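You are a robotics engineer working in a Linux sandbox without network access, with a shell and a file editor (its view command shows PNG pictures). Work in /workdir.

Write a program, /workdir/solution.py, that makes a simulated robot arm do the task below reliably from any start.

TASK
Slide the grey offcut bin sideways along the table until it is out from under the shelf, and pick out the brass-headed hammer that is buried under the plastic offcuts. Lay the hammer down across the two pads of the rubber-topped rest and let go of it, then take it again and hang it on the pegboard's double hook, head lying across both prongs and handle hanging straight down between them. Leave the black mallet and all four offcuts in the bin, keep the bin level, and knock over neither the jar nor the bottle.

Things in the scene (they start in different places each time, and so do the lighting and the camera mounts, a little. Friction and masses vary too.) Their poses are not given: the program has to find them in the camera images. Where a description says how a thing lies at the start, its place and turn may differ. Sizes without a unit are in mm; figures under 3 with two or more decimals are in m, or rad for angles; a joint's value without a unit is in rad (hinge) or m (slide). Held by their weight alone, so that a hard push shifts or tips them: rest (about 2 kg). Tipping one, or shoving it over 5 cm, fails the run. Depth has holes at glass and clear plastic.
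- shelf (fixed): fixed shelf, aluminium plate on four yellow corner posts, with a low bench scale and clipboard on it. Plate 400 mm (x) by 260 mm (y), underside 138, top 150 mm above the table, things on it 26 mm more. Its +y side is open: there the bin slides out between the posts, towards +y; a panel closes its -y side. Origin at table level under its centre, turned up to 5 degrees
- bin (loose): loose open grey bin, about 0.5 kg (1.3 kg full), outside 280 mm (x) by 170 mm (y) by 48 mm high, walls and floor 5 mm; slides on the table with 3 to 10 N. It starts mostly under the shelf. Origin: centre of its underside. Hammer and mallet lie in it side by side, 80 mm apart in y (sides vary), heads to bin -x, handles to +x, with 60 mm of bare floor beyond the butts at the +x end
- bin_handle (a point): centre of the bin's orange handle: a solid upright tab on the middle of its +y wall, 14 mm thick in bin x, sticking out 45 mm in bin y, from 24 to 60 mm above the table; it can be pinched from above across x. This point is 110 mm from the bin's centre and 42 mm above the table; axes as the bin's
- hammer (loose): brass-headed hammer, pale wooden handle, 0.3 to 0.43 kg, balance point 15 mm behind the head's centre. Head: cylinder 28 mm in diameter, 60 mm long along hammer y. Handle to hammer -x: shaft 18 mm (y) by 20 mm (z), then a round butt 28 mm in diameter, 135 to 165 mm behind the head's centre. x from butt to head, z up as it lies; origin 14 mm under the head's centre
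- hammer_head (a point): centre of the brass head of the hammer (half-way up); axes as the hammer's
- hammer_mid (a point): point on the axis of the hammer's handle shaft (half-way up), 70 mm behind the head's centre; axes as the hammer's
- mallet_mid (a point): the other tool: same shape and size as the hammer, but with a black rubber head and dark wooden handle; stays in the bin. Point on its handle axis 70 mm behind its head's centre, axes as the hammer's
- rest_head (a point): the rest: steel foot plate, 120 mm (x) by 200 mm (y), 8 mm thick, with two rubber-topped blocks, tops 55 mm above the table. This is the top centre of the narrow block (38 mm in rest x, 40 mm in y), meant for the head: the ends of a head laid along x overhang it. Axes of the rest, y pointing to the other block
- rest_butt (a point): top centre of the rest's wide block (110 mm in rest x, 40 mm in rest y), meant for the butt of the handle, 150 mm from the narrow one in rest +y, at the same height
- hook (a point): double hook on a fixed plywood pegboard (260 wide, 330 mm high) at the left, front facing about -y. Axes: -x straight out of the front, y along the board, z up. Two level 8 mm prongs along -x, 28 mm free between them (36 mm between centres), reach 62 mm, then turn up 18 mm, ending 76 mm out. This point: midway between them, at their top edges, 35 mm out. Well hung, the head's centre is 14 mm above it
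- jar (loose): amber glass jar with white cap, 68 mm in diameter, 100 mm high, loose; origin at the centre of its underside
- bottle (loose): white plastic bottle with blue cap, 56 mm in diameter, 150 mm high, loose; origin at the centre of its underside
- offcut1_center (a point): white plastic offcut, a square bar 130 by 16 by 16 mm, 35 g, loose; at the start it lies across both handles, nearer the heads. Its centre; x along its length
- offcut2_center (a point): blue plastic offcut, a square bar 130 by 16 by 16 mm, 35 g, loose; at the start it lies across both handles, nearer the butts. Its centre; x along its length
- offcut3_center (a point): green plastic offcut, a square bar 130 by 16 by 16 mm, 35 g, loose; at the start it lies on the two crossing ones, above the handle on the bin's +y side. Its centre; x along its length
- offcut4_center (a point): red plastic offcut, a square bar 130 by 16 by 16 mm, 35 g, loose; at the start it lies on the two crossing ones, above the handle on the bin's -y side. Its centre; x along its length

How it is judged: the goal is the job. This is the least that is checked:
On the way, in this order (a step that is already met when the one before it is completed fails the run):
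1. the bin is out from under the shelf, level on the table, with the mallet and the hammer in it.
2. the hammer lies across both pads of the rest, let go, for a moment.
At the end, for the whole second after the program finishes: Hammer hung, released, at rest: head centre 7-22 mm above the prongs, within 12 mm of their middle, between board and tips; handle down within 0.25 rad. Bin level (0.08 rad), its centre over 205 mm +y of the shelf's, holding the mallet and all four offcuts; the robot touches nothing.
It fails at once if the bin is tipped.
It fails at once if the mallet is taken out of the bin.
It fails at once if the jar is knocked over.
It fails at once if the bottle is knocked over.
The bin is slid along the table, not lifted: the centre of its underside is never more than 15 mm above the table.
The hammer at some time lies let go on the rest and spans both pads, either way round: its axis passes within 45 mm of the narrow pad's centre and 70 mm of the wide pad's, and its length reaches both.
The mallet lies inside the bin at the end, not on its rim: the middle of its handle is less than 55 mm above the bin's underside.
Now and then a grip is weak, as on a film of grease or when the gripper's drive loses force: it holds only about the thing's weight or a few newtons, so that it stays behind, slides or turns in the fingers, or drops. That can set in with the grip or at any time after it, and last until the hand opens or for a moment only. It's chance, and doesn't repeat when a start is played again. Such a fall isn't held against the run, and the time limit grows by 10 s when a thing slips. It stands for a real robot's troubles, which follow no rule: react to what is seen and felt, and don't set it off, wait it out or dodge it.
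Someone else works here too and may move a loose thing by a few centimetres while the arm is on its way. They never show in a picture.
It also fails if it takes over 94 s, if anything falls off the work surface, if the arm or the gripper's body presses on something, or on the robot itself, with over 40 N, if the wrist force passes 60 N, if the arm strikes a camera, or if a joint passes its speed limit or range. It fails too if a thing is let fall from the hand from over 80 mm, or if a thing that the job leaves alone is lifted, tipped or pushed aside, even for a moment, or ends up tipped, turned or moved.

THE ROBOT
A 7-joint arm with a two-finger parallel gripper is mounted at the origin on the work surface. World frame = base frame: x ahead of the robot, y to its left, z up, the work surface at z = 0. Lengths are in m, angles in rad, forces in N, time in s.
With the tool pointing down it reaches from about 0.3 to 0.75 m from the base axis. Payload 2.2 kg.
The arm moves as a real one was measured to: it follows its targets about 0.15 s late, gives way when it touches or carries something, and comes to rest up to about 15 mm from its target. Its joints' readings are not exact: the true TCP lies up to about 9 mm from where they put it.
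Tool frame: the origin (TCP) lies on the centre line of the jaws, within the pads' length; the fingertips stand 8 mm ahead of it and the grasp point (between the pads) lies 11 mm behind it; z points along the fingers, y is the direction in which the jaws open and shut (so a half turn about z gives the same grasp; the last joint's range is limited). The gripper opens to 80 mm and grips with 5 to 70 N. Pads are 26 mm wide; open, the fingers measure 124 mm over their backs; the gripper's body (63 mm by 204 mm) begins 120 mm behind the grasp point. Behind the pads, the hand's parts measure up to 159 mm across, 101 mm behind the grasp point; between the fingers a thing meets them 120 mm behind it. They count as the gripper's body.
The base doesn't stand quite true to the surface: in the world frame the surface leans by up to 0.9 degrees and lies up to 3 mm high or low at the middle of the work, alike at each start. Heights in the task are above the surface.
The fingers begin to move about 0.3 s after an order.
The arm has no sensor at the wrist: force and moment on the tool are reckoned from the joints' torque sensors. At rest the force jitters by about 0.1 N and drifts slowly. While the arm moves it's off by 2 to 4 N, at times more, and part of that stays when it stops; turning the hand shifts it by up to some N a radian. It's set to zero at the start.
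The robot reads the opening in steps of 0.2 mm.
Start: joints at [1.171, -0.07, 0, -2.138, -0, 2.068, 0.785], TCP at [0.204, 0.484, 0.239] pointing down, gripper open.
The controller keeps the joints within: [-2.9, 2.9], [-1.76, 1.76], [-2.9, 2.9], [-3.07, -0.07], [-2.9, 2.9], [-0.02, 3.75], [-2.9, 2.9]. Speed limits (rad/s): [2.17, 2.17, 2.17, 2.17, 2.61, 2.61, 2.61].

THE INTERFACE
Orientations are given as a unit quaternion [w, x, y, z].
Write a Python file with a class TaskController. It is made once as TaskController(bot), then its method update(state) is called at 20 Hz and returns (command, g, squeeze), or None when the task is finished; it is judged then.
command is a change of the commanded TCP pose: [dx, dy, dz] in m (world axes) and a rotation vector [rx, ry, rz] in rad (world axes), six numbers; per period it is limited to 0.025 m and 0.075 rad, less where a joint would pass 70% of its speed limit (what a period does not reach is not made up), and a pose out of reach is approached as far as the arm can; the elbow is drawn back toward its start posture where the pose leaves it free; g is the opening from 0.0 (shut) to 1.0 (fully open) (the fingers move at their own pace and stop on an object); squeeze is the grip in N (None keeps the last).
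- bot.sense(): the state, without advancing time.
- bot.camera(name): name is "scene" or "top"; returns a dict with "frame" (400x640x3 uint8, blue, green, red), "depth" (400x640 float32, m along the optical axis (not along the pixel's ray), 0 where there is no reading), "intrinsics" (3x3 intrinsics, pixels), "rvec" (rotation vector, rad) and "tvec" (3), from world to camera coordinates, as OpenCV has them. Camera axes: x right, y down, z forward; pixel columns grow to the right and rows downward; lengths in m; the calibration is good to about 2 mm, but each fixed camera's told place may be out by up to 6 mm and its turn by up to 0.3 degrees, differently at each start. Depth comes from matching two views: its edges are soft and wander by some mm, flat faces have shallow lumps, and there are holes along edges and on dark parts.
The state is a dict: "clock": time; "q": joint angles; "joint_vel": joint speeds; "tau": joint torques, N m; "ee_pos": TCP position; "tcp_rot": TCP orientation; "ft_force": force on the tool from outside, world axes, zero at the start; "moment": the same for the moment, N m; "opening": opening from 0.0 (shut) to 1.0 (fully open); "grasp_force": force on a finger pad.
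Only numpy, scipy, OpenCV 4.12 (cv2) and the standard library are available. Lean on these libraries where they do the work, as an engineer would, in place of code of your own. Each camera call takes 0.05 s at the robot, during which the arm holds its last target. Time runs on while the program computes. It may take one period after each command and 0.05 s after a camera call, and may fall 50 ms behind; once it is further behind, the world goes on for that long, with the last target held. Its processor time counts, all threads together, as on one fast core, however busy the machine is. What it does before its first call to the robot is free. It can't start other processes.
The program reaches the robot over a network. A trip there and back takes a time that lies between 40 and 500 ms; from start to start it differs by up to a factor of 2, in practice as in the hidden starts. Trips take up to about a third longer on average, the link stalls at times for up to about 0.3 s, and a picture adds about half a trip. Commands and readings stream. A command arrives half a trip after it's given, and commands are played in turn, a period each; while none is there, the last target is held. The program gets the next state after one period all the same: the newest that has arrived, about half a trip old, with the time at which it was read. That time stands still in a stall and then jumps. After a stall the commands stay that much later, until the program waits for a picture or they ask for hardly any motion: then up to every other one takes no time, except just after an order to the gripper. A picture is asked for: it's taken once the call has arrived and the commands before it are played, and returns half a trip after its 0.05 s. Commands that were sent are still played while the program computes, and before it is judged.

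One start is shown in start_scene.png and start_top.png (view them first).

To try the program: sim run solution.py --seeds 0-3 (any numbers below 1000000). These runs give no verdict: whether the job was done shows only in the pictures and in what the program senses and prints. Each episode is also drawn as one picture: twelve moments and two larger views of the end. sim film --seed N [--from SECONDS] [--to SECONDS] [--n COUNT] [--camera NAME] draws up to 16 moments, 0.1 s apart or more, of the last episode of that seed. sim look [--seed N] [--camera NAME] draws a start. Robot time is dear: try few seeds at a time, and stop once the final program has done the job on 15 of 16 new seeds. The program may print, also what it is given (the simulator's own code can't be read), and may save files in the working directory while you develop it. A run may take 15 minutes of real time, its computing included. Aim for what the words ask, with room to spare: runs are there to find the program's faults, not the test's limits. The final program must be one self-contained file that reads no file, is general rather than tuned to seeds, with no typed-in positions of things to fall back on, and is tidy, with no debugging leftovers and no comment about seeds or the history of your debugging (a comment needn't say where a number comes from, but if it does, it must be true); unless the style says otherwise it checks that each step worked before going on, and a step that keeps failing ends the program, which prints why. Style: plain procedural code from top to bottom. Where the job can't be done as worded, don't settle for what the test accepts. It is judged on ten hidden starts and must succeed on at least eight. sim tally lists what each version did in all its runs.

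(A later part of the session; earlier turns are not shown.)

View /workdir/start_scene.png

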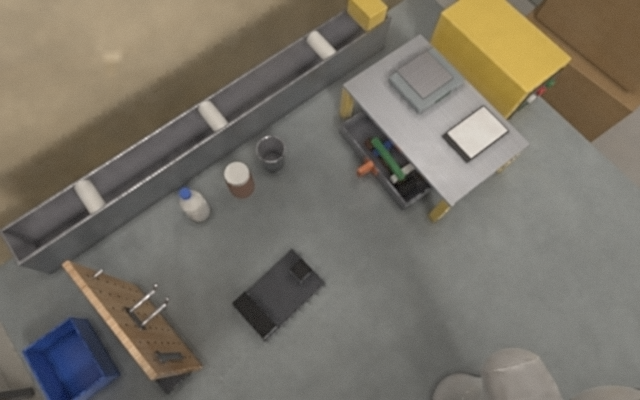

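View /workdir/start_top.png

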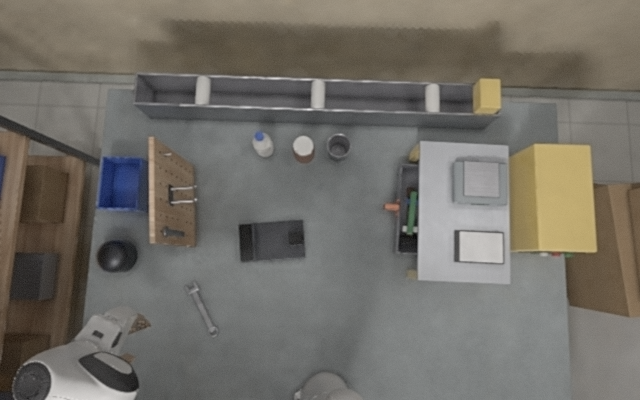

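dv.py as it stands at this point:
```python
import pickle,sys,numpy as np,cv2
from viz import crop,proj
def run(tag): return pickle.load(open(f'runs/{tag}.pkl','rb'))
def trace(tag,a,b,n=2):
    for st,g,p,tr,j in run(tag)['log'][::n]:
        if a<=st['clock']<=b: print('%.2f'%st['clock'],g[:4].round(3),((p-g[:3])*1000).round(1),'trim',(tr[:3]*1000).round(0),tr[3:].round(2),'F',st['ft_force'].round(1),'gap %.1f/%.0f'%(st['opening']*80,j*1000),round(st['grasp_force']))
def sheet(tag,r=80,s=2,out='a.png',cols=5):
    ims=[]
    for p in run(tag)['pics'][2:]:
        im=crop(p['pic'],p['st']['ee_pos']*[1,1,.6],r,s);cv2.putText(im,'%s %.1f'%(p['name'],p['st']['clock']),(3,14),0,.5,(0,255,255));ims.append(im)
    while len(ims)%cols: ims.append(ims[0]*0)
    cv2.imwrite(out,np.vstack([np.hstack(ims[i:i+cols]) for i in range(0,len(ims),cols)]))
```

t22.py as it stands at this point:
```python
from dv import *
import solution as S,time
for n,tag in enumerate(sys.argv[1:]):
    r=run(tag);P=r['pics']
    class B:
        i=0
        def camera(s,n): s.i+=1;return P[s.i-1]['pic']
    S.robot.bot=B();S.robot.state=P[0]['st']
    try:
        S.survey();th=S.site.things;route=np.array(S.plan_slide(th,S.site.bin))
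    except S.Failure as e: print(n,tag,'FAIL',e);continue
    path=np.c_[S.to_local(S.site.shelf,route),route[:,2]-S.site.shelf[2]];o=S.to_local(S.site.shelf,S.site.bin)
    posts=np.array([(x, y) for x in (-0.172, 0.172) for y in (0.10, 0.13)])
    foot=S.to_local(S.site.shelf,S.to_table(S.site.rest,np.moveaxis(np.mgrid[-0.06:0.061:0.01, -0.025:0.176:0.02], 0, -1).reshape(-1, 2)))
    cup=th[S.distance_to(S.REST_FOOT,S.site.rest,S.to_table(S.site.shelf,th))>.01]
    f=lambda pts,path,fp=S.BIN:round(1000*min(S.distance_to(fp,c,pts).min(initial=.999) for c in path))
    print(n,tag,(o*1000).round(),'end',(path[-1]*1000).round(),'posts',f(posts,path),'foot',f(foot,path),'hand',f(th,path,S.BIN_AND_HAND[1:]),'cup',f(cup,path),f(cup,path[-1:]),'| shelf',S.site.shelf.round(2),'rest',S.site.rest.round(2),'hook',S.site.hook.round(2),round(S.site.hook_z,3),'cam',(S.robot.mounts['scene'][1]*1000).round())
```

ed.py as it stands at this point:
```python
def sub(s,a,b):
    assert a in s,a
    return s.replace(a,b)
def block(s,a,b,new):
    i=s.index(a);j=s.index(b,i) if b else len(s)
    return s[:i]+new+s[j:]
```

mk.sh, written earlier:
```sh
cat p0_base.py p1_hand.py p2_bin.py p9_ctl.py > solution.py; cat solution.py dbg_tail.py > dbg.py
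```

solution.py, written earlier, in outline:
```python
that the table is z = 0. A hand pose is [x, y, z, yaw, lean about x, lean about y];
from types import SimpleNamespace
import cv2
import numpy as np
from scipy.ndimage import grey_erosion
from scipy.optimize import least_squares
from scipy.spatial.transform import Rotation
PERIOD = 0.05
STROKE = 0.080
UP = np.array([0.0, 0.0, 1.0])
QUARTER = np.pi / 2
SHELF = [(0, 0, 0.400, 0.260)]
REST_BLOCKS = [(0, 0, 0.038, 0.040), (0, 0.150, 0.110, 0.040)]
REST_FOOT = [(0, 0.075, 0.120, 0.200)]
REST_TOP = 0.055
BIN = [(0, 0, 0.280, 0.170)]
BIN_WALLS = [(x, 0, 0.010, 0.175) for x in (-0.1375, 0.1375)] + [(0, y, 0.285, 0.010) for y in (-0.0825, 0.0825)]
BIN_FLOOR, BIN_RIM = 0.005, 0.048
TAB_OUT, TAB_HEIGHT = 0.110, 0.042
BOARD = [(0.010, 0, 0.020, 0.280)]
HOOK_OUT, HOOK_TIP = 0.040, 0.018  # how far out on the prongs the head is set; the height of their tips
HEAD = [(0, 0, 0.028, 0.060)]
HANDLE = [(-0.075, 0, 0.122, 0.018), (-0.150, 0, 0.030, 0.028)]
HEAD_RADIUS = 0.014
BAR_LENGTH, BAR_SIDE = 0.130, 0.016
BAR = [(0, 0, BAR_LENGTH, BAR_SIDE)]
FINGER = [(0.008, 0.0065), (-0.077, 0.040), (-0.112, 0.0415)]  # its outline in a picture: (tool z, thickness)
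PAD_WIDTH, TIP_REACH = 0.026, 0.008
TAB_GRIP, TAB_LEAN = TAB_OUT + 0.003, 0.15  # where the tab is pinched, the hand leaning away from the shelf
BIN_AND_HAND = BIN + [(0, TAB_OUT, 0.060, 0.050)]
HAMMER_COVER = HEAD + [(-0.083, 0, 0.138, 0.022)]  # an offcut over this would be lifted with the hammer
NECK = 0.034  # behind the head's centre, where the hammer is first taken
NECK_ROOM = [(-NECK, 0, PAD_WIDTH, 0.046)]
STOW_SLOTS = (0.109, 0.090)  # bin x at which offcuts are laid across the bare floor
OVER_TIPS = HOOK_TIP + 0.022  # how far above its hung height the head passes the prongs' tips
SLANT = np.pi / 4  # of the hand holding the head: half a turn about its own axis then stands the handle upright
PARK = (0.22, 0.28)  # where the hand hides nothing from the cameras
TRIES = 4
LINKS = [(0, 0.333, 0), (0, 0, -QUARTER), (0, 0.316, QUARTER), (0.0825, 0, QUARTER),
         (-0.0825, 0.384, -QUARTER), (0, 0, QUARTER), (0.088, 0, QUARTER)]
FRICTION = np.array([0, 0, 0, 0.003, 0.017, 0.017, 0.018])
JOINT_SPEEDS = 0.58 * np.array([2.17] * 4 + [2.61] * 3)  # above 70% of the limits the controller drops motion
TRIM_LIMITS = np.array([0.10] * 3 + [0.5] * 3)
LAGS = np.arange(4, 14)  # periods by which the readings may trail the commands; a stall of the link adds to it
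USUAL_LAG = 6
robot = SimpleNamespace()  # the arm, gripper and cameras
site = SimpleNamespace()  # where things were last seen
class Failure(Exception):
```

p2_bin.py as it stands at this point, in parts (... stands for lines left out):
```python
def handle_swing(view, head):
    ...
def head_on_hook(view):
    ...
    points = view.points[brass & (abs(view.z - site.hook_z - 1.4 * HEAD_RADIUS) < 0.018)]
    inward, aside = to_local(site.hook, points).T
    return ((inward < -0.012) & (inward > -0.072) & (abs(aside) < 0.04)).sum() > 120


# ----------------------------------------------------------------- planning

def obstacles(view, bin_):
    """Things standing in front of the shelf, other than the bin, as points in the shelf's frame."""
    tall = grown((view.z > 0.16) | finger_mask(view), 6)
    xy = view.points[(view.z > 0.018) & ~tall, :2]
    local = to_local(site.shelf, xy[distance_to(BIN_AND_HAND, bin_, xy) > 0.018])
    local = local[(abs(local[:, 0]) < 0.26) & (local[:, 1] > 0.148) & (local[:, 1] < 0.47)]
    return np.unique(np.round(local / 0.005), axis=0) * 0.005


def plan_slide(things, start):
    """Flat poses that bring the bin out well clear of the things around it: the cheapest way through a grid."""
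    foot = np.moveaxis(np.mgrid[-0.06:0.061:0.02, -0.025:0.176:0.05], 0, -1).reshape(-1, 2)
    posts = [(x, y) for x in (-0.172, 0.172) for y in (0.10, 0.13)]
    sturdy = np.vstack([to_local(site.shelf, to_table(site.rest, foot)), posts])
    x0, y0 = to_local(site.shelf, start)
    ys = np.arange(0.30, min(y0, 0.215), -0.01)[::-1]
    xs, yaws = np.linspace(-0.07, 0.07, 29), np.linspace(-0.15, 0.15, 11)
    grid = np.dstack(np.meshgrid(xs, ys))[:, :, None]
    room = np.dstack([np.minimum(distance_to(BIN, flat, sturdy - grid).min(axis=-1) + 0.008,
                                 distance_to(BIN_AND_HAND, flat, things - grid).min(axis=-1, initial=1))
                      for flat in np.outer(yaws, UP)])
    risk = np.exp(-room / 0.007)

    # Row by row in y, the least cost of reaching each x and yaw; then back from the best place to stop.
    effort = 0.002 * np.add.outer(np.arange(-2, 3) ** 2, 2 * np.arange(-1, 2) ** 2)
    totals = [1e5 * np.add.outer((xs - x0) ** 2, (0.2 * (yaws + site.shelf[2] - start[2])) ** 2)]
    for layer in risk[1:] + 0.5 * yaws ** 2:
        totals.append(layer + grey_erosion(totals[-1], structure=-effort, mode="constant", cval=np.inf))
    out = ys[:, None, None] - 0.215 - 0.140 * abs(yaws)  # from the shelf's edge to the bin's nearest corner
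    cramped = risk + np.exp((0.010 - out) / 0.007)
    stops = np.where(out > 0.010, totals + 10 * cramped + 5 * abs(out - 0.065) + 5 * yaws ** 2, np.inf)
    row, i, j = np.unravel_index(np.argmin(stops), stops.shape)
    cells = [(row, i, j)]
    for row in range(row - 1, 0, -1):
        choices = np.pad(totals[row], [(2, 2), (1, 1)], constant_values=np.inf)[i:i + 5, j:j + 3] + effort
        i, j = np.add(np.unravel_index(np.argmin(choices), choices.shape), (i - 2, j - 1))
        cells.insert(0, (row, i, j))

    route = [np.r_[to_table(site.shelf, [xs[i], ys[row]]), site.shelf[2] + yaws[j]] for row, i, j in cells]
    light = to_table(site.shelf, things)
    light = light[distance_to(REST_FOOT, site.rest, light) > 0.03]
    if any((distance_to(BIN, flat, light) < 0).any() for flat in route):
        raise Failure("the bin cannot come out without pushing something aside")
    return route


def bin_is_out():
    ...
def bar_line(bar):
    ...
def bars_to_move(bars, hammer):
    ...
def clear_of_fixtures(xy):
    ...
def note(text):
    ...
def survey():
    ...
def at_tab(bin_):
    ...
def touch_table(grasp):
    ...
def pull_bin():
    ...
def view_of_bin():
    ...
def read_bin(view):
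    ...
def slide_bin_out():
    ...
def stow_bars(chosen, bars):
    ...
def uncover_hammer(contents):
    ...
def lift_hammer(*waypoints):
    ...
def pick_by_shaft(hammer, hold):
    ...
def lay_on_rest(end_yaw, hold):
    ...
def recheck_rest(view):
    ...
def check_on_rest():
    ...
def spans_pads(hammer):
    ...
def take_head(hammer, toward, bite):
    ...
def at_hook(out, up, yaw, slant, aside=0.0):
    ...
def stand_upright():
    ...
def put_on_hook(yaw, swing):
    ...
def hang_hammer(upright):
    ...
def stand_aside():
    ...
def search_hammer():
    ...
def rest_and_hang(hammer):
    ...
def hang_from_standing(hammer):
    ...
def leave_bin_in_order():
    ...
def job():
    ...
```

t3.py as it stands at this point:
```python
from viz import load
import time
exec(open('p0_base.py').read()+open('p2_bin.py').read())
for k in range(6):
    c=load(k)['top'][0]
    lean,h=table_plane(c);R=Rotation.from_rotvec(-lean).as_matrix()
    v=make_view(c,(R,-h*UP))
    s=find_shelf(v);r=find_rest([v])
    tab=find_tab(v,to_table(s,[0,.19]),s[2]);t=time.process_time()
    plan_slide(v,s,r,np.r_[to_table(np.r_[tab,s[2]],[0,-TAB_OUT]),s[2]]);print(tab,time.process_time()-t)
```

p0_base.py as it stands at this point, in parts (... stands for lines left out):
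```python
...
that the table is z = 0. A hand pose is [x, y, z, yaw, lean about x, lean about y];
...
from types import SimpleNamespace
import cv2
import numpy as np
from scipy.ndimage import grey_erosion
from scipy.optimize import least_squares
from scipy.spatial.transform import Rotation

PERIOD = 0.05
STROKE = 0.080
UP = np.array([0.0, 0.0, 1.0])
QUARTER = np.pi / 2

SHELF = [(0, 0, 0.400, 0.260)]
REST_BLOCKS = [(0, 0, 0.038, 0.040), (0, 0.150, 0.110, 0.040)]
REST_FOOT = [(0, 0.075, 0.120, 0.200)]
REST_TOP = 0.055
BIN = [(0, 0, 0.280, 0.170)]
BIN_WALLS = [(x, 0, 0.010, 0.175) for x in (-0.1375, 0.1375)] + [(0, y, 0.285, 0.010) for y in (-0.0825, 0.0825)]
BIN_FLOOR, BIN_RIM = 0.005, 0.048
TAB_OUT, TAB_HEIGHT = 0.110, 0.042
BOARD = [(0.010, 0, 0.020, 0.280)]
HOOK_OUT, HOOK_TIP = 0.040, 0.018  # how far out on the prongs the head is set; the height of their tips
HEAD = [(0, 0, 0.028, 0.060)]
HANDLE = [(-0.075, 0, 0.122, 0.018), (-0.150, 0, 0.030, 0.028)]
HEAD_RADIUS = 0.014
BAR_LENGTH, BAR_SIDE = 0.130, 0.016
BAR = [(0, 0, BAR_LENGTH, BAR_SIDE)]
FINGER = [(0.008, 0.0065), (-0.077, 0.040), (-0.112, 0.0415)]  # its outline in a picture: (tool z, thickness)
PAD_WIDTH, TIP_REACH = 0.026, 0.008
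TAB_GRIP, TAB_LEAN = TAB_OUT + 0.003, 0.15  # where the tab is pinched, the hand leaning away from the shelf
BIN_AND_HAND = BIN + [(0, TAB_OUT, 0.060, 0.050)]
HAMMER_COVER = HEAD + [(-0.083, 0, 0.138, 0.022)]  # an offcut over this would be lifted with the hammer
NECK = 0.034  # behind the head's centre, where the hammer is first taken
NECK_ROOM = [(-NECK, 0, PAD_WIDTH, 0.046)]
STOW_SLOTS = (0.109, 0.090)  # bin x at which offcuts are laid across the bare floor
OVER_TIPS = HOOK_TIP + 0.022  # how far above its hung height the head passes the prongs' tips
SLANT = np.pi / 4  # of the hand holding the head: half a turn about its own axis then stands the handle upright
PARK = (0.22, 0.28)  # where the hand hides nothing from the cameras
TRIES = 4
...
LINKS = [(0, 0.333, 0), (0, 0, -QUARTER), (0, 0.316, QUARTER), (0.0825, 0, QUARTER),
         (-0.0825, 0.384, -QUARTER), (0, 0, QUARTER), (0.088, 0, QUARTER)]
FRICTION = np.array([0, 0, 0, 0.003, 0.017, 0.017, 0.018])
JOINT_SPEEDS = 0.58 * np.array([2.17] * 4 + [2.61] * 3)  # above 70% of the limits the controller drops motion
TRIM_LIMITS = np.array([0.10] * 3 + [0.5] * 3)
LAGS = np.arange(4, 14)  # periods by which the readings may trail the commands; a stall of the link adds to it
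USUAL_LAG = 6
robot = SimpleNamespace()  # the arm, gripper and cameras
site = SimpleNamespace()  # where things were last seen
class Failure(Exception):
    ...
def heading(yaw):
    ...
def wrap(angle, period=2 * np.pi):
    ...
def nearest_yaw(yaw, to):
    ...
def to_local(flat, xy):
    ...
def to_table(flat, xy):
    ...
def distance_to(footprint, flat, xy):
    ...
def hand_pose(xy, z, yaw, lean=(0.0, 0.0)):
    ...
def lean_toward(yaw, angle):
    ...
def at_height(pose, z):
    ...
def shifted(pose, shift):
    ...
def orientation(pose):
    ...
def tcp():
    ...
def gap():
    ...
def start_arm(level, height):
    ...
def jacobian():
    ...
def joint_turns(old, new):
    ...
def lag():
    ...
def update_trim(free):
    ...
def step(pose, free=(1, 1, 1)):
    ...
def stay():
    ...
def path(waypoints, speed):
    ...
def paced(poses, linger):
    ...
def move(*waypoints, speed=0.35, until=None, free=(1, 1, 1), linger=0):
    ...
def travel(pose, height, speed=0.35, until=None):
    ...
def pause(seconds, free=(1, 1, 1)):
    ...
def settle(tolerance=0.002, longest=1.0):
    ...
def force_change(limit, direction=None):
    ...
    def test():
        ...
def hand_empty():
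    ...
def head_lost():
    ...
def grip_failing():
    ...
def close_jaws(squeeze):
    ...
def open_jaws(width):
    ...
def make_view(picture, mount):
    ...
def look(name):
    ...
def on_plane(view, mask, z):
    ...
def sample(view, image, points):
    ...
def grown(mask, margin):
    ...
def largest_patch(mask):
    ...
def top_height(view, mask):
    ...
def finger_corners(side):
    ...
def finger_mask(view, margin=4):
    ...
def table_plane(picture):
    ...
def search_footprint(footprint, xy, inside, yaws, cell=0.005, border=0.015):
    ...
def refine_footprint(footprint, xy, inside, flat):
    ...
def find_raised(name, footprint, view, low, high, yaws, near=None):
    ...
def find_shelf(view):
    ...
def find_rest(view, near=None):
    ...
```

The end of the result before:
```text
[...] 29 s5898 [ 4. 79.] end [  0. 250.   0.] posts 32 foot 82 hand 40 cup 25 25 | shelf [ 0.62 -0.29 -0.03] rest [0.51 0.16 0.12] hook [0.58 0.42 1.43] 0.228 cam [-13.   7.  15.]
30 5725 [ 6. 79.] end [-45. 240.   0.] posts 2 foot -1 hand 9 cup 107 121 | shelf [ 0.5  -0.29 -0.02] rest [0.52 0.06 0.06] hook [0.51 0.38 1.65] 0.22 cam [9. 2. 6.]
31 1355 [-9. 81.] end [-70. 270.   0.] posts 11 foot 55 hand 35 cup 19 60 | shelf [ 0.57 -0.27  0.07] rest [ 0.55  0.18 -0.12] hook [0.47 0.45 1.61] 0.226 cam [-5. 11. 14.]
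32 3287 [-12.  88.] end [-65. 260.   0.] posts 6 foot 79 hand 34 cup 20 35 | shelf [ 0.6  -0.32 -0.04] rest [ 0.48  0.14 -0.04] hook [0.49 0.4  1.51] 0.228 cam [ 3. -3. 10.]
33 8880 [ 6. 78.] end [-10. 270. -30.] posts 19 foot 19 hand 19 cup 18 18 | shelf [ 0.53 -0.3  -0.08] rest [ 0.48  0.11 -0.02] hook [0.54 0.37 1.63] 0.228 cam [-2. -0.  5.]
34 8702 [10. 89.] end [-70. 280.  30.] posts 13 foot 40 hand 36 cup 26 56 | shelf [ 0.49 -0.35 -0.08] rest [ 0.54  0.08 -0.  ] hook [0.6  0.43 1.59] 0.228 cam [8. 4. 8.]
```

```bash
cd /workdir && sed -i 's/sturdy - grid).min(axis=-1) + 0.008/sturdy - grid).min(axis=-1) + 0.011/' p2_bin.py && sh mk.sh && cat > t21.py <<'E'
from dv import *
import solution as S
ims=[]
for tag in sys.argv[1:]:
    r=run(tag);P=r['pics']
    class B:
        i=0
        def camera(s,n): s.i+=1;return P[s.i-1]['pic']
    S.robot.bot=B();S.robot.state=P[0]['st'];S.survey();b=S.site.bin
    v=S.make_view(P[0]['pic'],S.robot.mounts['top'])
    X,Y=np.mgrid[280:-280:-1,520:-40:-1]*.001
    im=S.sample(v,v.bgr,np.dstack([S.to_table(S.site.shelf,np.dstack([X,Y])),0*X+.04])).copy();px=lambda p:(int(500-p[1]*1000+20),int(280-p[0]*1000))
    for p in S.site.things: cv2.circle(im,px(p),1,(255,0,0),-1)
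    def box(fp,fl,col):
        for cx,cy,sx,sy in fp:
            c=S.to_local(S.site.shelf,S.to_table(fl,np.array([[-1,-1],[1,-1],[1,1],[-1,1]])*[sx/2,sy/2]+[cx,cy]))
            cv2.polylines(im,[np.array([px(p) for p in c])],True,col)
    box(S.SHELF,S.site.shelf,(0,160,0));box([(0,.075,.12,.2)],S.site.rest,(0,160,160))
    R=S.plan_slide(S.site.things,b)
    for f in R[::3]: box(S.BIN,f,(0,220,220))
    box(S.BIN_AND_HAND,R[-1],(200,0,200))
    ims.append(im)
while len(ims)%3: ims.append(ims[0]*0)
cv2.imwrite('a.png',np.vstack([np.hstack(ims[i:i+3]) for i in range(0,len(ims),3)]))
E
T="s4634 s3548 s7909 s9083 s9308 5725"; python t21.py $T; python t22.py $T | cut -c1-100
```

View /workdir/a.png

```text
0 s4634 [11. 86.] end [ 40. 240.   0.] posts 2 foot 11 hand 7 cup 9 10 | shelf [ 0.53 -0.31  0.  ] r
1 s3548 [ 6. 86.] end [ 60. 280.   0.] posts 1 foot 110 hand 102 cup 5 39 | shelf [ 0.54 -0.39  0.07
2 s7909 [ 4. 78.] end [ -55.  270. -120.] posts 4 foot 10 hand 13 cup 12 12 | shelf [ 0.57 -0.33 -0.
3 s9083 [-0. 87.] end [-70. 270. 150.] posts 5 foot 17 hand 16 cup 55 112 | shelf [ 0.56 -0.3  -0.01
4 s9308 [-0. 82.] end [-10. 240.   0.] posts 26 foot 57 hand 18 cup 18 18 | shelf [ 0.6  -0.34 -0.04
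5 5725 [ 6. 79.] end [-55. 240.   0.] posts 1 foot -1 hand 13 cup 106 130 | shelf [ 0.5  -0.29 -0.02
```

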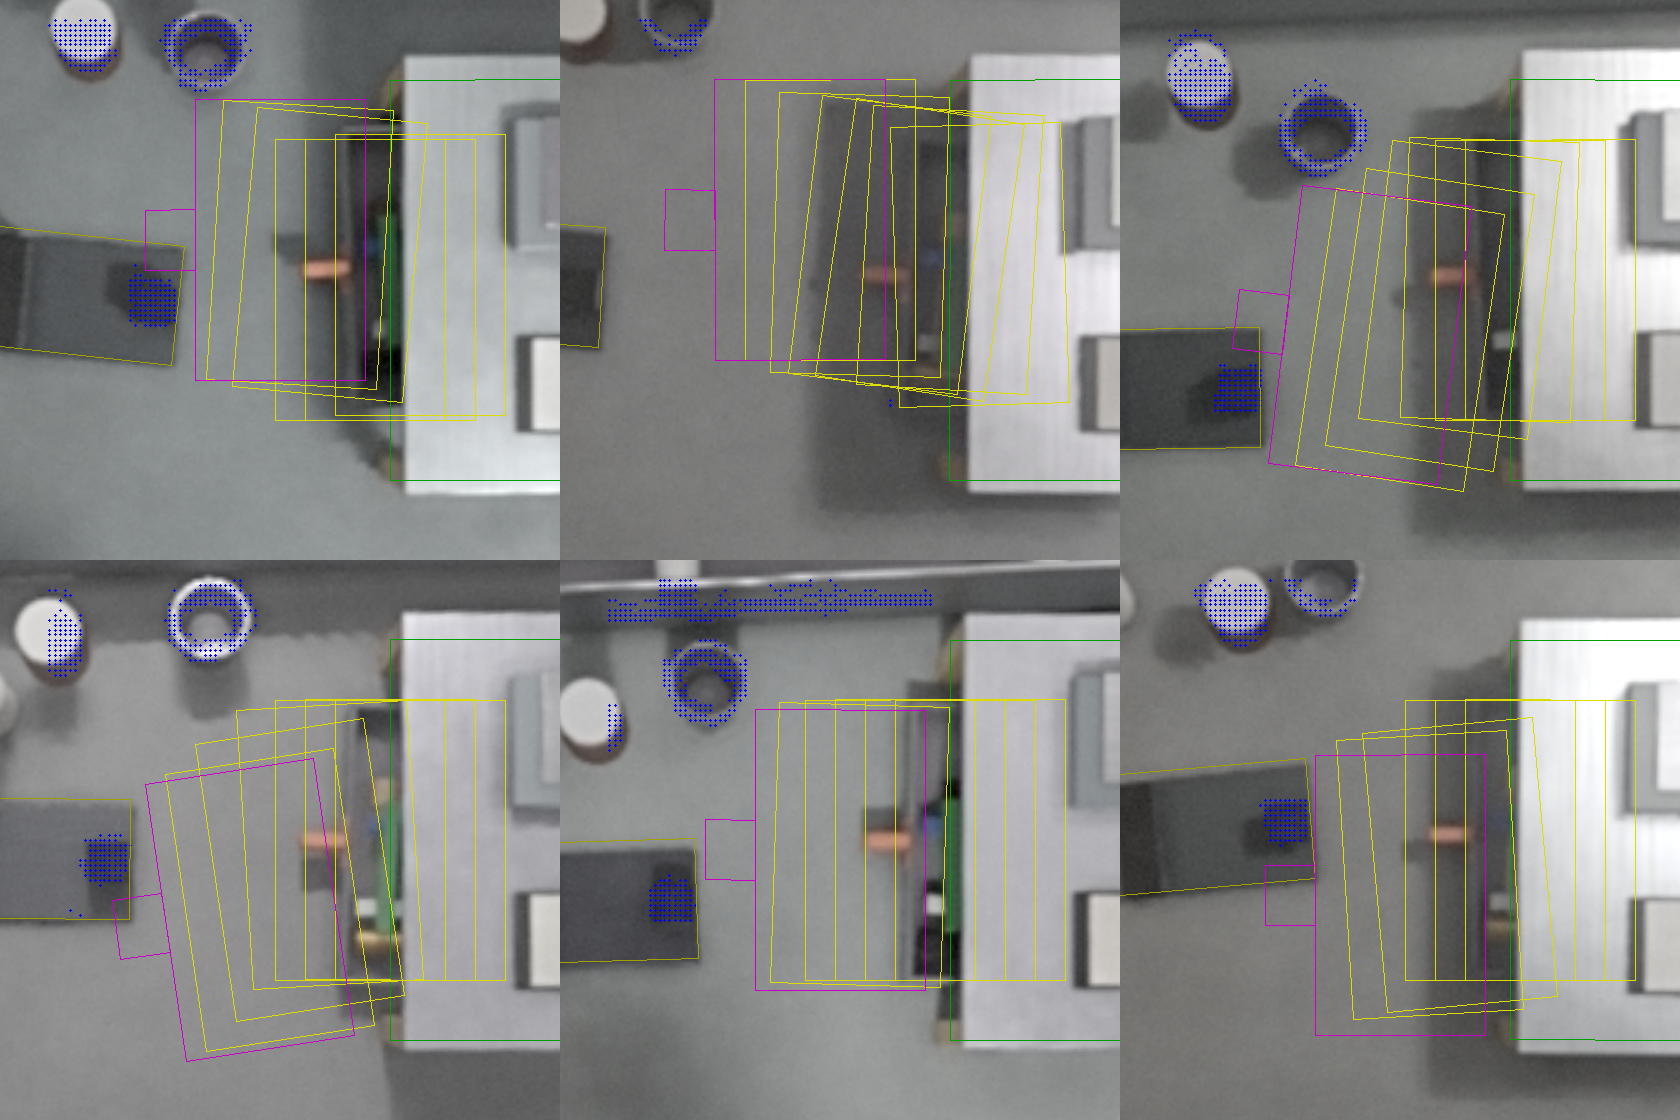

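```bash
cd /workdir && cat > e24.py <<'E'
from ed import *
c=open('p2_bin.py').read()
c=block(c,"def obstacles(","    x0, y0 =",'''def obstacles(view, bin_):
    """The light things standing in front of the shelf, as points in the shelf's frame."""
    raised = (view.z > 0.025) & ~grown((view.z > 0.16) | finger_mask(view), 6)
    _, labels, stats, _ = cv2.connectedComponentsWithStats(raised.astype(np.uint8))
    xy = view.points[raised & (stats[labels, cv2.CC_STAT_AREA] > 12), :2]
    xy = xy[(distance_to(BIN_AND_HAND, bin_, xy) > 0.022) & (distance_to(REST_FOOT, site.rest, xy) > 0.035)]
    local = to_local(site.shelf, xy)
    local = local[(abs(local[:, 0]) < 0.26) & (local[:, 1] > 0.148) & (local[:, 1] < 0.47)]
    return np.unique(np.round(local / 0.005), axis=0) * 0.005


def rest_points(rectangle):
    """Points covering a rectangle of the rest, in the shelf's frame."""
    spread = np.moveaxis(np.mgrid[-0.5:0.5:5j, -0.5:0.5:5j], 0, -1).reshape(-1, 2)
    return to_local(site.shelf, to_table(site.rest, spread * rectangle[2:] + rectangle[:2]))


def plan_slide(things, start):
    """Flat poses that bring the bin out well clear of all around it: the cheapest way through a grid."""
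    # What passes, what it passes, and an allowance where a brush would do no harm.
    hazards = [(BIN_AND_HAND, things, 0.0), (BIN_AND_HAND, rest_points(REST_BLOCKS[0]), 0.008),
               (BIN, rest_points(REST_FOOT[0]), 0.005), (BIN, POST_CORNERS, 0.011)]
''')
c=block(c,"    room = np.dstack(","    risk =",'''    room = np.dstack([np.min([distance_to(footprint, flat, points - grid).min(axis=-1, initial=1) + allowance
                              for footprint, points, allowance in hazards], axis=0) for flat in np.outer(yaws, UP)])
''')
c=block(c,"    light = to_table(site.shelf, things)","        raise Failure(\"the bin cannot",'''    if any((distance_to(BIN, flat, to_table(site.shelf, things)) < -0.003).any() for flat in route):
''')
open('p2_bin.py','w').write(c)
a=open('p0_base.py').read()
a=sub(a,"REST_BLOCKS =","POST_CORNERS = np.array([(x, y) for x in (-0.172, 0.172) for y in (0.100, 0.130)])  # of the shelf's open side\nREST_BLOCKS =")
open('p0_base.py','w').write(a)
E
python e24.py; sh mk.sh; python t22.py $(cat starts/tags) 5725 1355 3287 8880 8702 | cut -d'|' -f1; sim run dbg.py --seeds 102,200,208,228 2>&1 | grep -v "offcut moved\|find_hook\|swing"; sim tally | tail -2
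```

```text
0 s9308 [-0. 82.] end [-20. 240.   0.] posts 19 foot 57 hand 90 cup 22 22 
1 s5188 [ 6. 79.] end [ 50. 260.  30.] posts 12 foot 23 hand 134 cup 32 32 
2 s2882 [-11.  81.] end [ 40. 280.   0.] posts 27 foot 61 hand 160 cup 45 45 
3 s9949 [-11.  89.] end [-45. 280.   0.] posts 27 foot 71 hand 94 cup 35 35 
4 s1977 [-16.  78.] end [ 40. 280.   0.] posts 27 foot 60 hand 149 cup 40 40 
5 s9676 [-1. 72.] end [-35. 250.   0.] posts 15 foot 24 hand 121 cup 38 38 
6 s7030 [ 8. 71.] end [-70. 290.  90.] posts 10 foot 49 hand 78 cup 24 31 
7 s1446 [14. 78.] end [  0. 260.   0.] posts 27 foot 67 hand 162 cup 55 55 
8 s4634 [11. 86.] end [ 35. 240.   0.] posts 7 foot 11 hand 123 cup 15 15 
9 s1326 [-19.  84.] end [-15. 270.   0.] posts 22 foot 72 hand 119 cup 43 43 
10 s4934 [-20.  83.] end [  0. 280.   0.] posts 22 foot 95 hand 166 cup 85 85 
11 s1368 [-9. 90.] end [  0. 280.   0.] posts 27 foot 145 hand 192 cup 105 105 
12 s4447 [-16.  76.] end [ -5. 280.   0.] posts 27 foot 104 hand 163 cup 56 60 
13 s9083 [-0. 87.] end [-70. 270. 120.] posts 11 foot 21 hand 150 cup 52 113 
14 s3548 [ 6. 86.] end [  0. 280.   0.] posts 32 foot 110 hand 195 cup 93 93 
15 s3320 [-2. 75.] end [-15. 280.   0.] posts 32 foot 106 hand 137 cup 56 56 
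16 s7736 [ 9. 90.] end [  0. 280.   0.] posts 27 foot 76 hand 146 cup 85 85 
17 s8967 [-10.  88.] end [-60. 280.   0.] posts 27 foot 51 hand 191 cup 120 138 
18 s0578 [-10.  75.] end [ 10. 270.   0.] posts 27 foot 67 hand 140 cup 40 40 
19 s8025 [-10.  88.] end [ -5. 280.   0.] posts 27 foot 86 hand 155 cup 54 54 
20 s0874 [-8. 87.] end [ -0. 280.   0.] posts 27 foot 81 hand 170 cup 60 60 
21 s1805 [-7. 88.] end [ -0. 280.   0.] posts 32 foot 154 hand 210 cup 114 114 
22 s6712 [15. 74.] end [-20. 280.   0.] posts 27 foot 58 hand 126 cup 35 35 
23 s4216 [ 4. 75.] end [-55. 270.   0.] posts 19 foot 72 hand 98 cup 32 40 
24 s1815 [ 7. 85.] end [  0. 280.   0.] posts 32 foot 122 hand 149 cup 94 94 
25 s7145 [ 1. 90.] end [-45. 280.   0.] posts 19 foot 64 hand 125 cup 30 60 
26 s1784 [10. 74.] end [-35. 280. -90.] posts 22 foot 25 hand 102 cup 23 23 
27 s9874 [ 8. 77.] end [-25. 260.   0.] posts 19 foot 24 hand 121 cup 30 35 
28 s7909 [ 4. 78.] end [-60. 270. -90.] posts 4 foot 14 hand 69 cup 18 19 
29 s5898 [ 4. 79.] end [  0. 250.   0.] posts 32 foot 82 hand 40 cup 25 25 
30 5725 [ 6. 79.] end [-40. 230.   0.] posts 5 foot 9 hand 196 cup 106 122 
31 1355 [-9. 81.] end [-70. 280.  30.] posts 7 foot 41 hand 105 cup 19 59 
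32 3287 [-12.  88.] end [-65. 280.   0.] posts 7 foot 59 hand 82 cup 17 35 
33 8880 [ 6. 78.] end [-15. 270.   0.] posts 21 foot 23 hand 120 cup 25 25 
34 8702 [10. 89.] end [-70. 280.   0.] posts 13 foot 41 hand 94 cup 27 55 
seed 102: ran (38.68 s, 1.2 s of it while the program computed)
  peaks (forces smoothed over 0.04 s; joint_speed as a share of its limit): {'wrist_N': 24.02, 'joint_speed': 0.72}; upsets: ['rest was moved 26 mm at 1.8 s']
  printed:
          [find_rest] [0.5226 0.0617 0.0878]
          [find_rest] [0.5141 0.06   0.064 ]
          [sight_fingers] (True, array([-0.0002,  0.0067,  0.0021]))
          [find_bin] (array([ 0.4622, -0.0686, -0.0033]), array([-0.0381,  0.2227]))
          [find_bars] red(-18 -38 0.12 z57) green(-17 36 -0.01 z57) blue(16 5 1.57 z41) white(-65 16 1.60 z43)
          [find_hammer] (array([ 0.3683, -0.031 ,  3.1387]), 0.0167, 0.0152, array([0.056, 0.078, 0.034, 0.1  ]))
      9.6 s  the bin is out
     11.5 s  the fingers met something above the red offcut
          [find_bin] (array([ 0.4617, -0.0665,  0.0102]), array([-0.0386,  0.2248]))
          [find_bars] red(-18 -40 0.10 z58) green(-16 34 -0.02 z57) blue(17 3 1.55 z40) white(-64 0 1.58 z40)
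          [find_hammer] (array([ 0.3687, -0.0291,  3.1251]), 0.0145, 0.0143, array([0.056, 0.078, 0.034, 0.1  ]))
     14.1 s  the fingers met something above the red offcut
          [find_bin] (array([ 0.4619, -0.0669, -0.0019]), array([-0.0384,  0.2244]))
          [find_bars] red(-18 -40 0.11 z57) green(-16 34 -0.02 z57) blue(16 4 1.57 z42) white(-65 1 1.59 z40)
          [find_hammer] (array([ 0.3689, -0.0297,  3.1243]), 0.0151, 0.0151, array([0.056, 0.078, 0.034, 0.1  ]))
     16.7 s  the fingers met something above the red offcut
          [find_bin] (array([ 0.4629, -0.0672, -0.0058]), array([-0.0374,  0.2241]))
          [find_bars] red(-19 -40 0.12 z58) green(-17 35 -0.00 z58) blue(15 4 1.58 z42) white(-66 1 1.60 z41)
          [find_hammer] (array([ 0.3688, -0.0293,  3.1265]), 0.0199, 0.0188, array([0.056, 0.078, 0.034, 0.1  ]))
     24.9 s  the fingers met something above the red offcut
          [find_bin] (array([ 0.4619, -0.0671,  0.0167]), array([-0.0384,  0.2241]))
          [find_bin] (array([ 0.4604, -0.064 , -0.0034]), array([-0.0399,  0.2273]))
          [find_bars] red(-18 -40 0.12 z58) green(112 5 1.56 z17) blue(17 5 1.60 z42) white(-64 8 1.61 z43)
          [find_hammer] (array([ 0.3682, -0.0251,  3.1276]), 0.018, 0.0199, array([0.056, 0.078, 0.034, 0.1  ]))
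     31.2 s  the bin is out
     33.1 s  the fingers met something above the red offcut
          [find_bin] (array([ 0.4608, -0.0639,  0.0135]), array([-0.0395,  0.2273]))
          [find_bars] red(-19 -40 0.10 z58) green(112 1 1.54 z17) blue(16 5 1.58 z41) white(-64 0 1.59 z42)
          [find_hammer] (array([ 0.3683, -0.0253,  3.1267]), 0.0164, 0.0192, array([0.056, 0.078, 0.034, 0.1  ]))
     35.8 s  the fingers met something above the red offcut
          [find_bin] (array([ 0.4609, -0.0642,  0.007 ]), array([-0.0395,  0.227 ]))
          [find_bars] red(-19 -40 0.11 z56) green(111 12 1.56 z17) blue(16 5 1.58 z41) white(-64 1 1.59 z42)
          [find_hammer] (array([ 0.3685, -0.0255,  3.1283]), 0.015, 0.0223, array([0.056, 0.078, 0.034, 0.1  ]))
    Stopped at 37.0 s: cannot get the hammer clear of the offcuts
    tag 5725 end 37.0333
seed 200: ran (63.86 s, 0.9 s of it while the program computed)
  peaks (forces smoothed over 0.04 s; joint_speed as a share of its limit): {'wrist_N': 12.41, 'joint_speed': 0.72}
  printed:
          [find_rest] [0.5594 0.067  0.0211]
          [find_rest] [ 0.5642  0.0683 -0.0155]
          [sight_fingers] (True, array([-0.01  ,  0.0005,  0.0004]))
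          [find_bin] (array([ 0.5944, -0.0984, -0.0475]), array([-0.0164,  0.245 ]))
          [find_bars] red(-25 -42 0.11 z56) green(-27 42 0.03 z57) blue(16 3 1.55 z39) white(-65 -3 1.55 z41)
          [find_hammer] (array([ 0.4913, -0.1335,  3.0725]), 0.0206, 0.0162, array([0.078, 0.056, 0.1  , 0.034]))
      9.6 s  the bin is out
          [find_bin] (array([ 0.5939, -0.0982, -0.0553]), array([-0.017 ,  0.2451]))
          [find_bars] blue(89 4 1.56 z34) white(115 5 1.61 z34)
          [find_hammer] (array([ 0.4919, -0.1337,  3.0844]), 0.0178, 0.0163, array([0.034, 0.056, 0.078, 0.1  ]))
          [find_rest] [ 0.558   0.067  -0.0308]
          [release] z 0.0703 hook-rel [-0.3266 -0.0542] -0.1562 F [-2.4348 -1.2584  3.4727]
          [sight_fingers] (True, array([-0.0044, -0.002 ,  0.0071]))
          [find_rest] [ 0.5548  0.0673 -0.036 ]
          [find_hammer] (array([0.5615, 0.0659, 4.6841]), 0.0654, 0.0655, array([0.034, 0.056, 0.078, 0.1  ]))
     43.5 s  the hammer lies on the rest
          [sight_fingers] (True, array([-0.0077, -0.0045,  0.0071]))
          [release] z 0.2347 hook-rel [-0.0315 -0.0017] 0.0082 F [-0.7377  0.4991 -1.3579]
     58.7 s  the hammer hangs on the hook
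          [find_bin] (array([ 0.5935, -0.098 , -0.045 ]), array([-0.0174,  0.2453]))
          [find_bars] blue(89 4 1.55 z34) white(115 3 1.60 z35)
          [find_hammer] None
     62.5 s  done
    tag 9308 end 62.3167
seed 208: ran (65.32 s, 1.08 s of it while the program computed)
  peaks (forces smoothed over 0.04 s; joint_speed as a share of its limit): {'wrist_N': 14.73, 'joint_speed': 0.75}
  printed:
          [find_rest] [ 0.5064  0.0611 -0.0811]
          [find_rest] [ 0.5099  0.0612 -0.0999]
          [sight_fingers] (True, array([-0.0069,  0.0011,  0.0104]))
          [find_bin] (array([ 0.5618, -0.0603,  0.0096]), array([0.0316, 0.2454]))
          [find_bars] red(-20 -36 0.08 z58) green(-16 42 0.02 z57) blue(21 -1 1.60 z42) white(-67 -5 1.52 z41)
          [find_hammer] None
      9.3 s  the bin is out
     18.2 s  lost the green offcut
          [find_bin] (array([ 0.562 , -0.0602,  0.004 ]), array([0.0319, 0.2455]))
          [find_bars] red(110 4 1.56 z22) green(-13 40 0.06 z55) blue(21 -2 1.62 z41) white(-66 -7 1.53 z39)
          [find_hammer] (array([ 0.4613, -0.1022,  3.1742]), 0.0209, 0.0178, array([0.056, 0.078, 0.1  , 0.034]))
          [find_bin] (array([ 0.5629, -0.06  , -0.0022]), array([0.0328, 0.2457]))
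          [find_bars] blue(84 6 1.57 z36) white(106 3 1.56 z36)
          [find_hammer] (array([ 0.4611, -0.1025,  3.1757]), 0.0175, 0.0192, array([0.034, 0.056, 0.078, 0.1  ]))
          [find_rest] [ 0.5077  0.0616 -0.0998]
          [release] z 0.0707 hook-rel [-0.2762  0.0403] -0.1568 F [-1.0561  0.1541  4.5076]
          [sight_fingers] (True, array([-0.0011,  0.0038,  0.0068]))
          [find_rest] [ 0.509   0.0613 -0.0842]
          [find_hammer] (array([0.5103, 0.0621, 4.6182]), 0.0687, 0.0679, array([0.034, 0.056, 0.078, 0.1  ]))
     46.3 s  the hammer lies on the rest
          [sight_fingers] (True, array([-0.0021,  0.0037,  0.0068]))
          [release] z 0.2367 hook-rel [-0.032  -0.0028] 0.0092 F [-0.0535  2.3022  1.6921]
     60.1 s  the hammer hangs on the hook
          [find_bin] (array([ 0.5619, -0.0602,  0.0061]), array([0.0317, 0.2455]))
          [find_bars] blue(85 5 1.56 z34) white(107 2 1.58 z34)
          [find_hammer] None
     63.9 s  done
    tag 4634 end 63.8
seed 228: ran (69.01 s, 1.09 s of it while the program computed)
  peaks (forces smoothed over 0.04 s; joint_speed as a share of its limit): {'wrist_N': 12.85, 'joint_speed': 0.75}
  printed:
          [find_rest] [ 0.4765  0.078  -0.0281]
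          [find_rest] [ 0.4784  0.076  -0.0301]
          [sight_fingers] (True, array([-0.0067,  0.0014,  0.0077]))
          [find_bin] (array([ 0.5124, -0.0609, -0.1374]), array([-0.0662,  0.2675]))
          [find_bars] red(-24 -42 0.08 z59) green(-24 38 0.03 z57) blue(19 -1 1.62 z42) white(-64 1 1.65 z40)
          [find_hammer] (array([ 0.4125, -0.0914,  2.9964]), 0.016, 0.0169, array([0.056, 0.078, 0.1  , 0.034]))
      9.7 s  the bin is out
     23.5 s  lost the blue offcut
          [find_bin] (array([ 0.5132, -0.0605, -0.1366]), array([-0.0655,  0.2679]))
          [find_bars] red(111 4 1.54 z17) green(89 8 1.57 z17) blue(26 -1 1.61 z42) white(-63 3 1.61 z41)
          [find_hammer] (array([ 0.4137, -0.092 ,  3.0002]), 0.0145, 0.018, array([0.056, 0.078, 0.1  , 0.034]))
          [find_bin] (array([ 0.5122, -0.0594, -0.1523]), array([-0.0665,  0.269 ]))
          [find_bars] blue(117 4 1.59 z34) white(90 4 1.58 z32)
          [find_hammer] (array([ 0.4134, -0.0919,  3.0045]), 0.0149, 0.0173, array([0.034, 0.056, 0.078, 0.1  ]))
          [find_rest] [ 0.4752  0.0798 -0.0369]
          [release] z 0.0694 hook-rel [-0.2649  0.0602] -0.1531 F [-3.0178  0.4433  5.0598]
          [sight_fingers] (True, array([-0.0043,  0.0072,  0.0039]))
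          [find_rest] [ 0.4768  0.0776 -0.0171]
          [find_hammer] (array([0.4739, 0.079 , 4.6676]), 0.0675, 0.069, array([0.034, 0.056, 0.078, 0.1  ]))
     49.3 s  the hammer lies on the rest
          [sight_fingers] (True, array([-0.0058,  0.0057,  0.0039]))
          [release] z 0.236 hook-rel [-0.0314 -0.0027] 0.0135 F [-2.9239 -1.2157 11.6224]
     63.8 s  the hammer hangs on the hook
          [find_bin] (array([ 0.512 , -0.0604, -0.1257]), array([-0.0667,  0.268 ]))
          [find_bars] blue(117 3 1.56 z34) white(90 2 1.56 z33)
          [find_hammer] None
     67.6 s  done
    tag 7909 end 67.45
seed 102 drawn, picture: /workdir/pics/film_76_102.png
seed 200 drawn, picture: /workdir/pics/film_76_200.png
seed 208 drawn, picture: /workdir/pics/film_76_208.png
seed 228 drawn, picture: /workdir/pics/film_76_228.png
4 run
version 14, dbg.py: 4 runs, on seeds 102,200,208,228; peak wrist force 24 N, highest fall 14 mm, largest shift of a thing to be left alone 0 mm
The program as it stands hasn't run.
```

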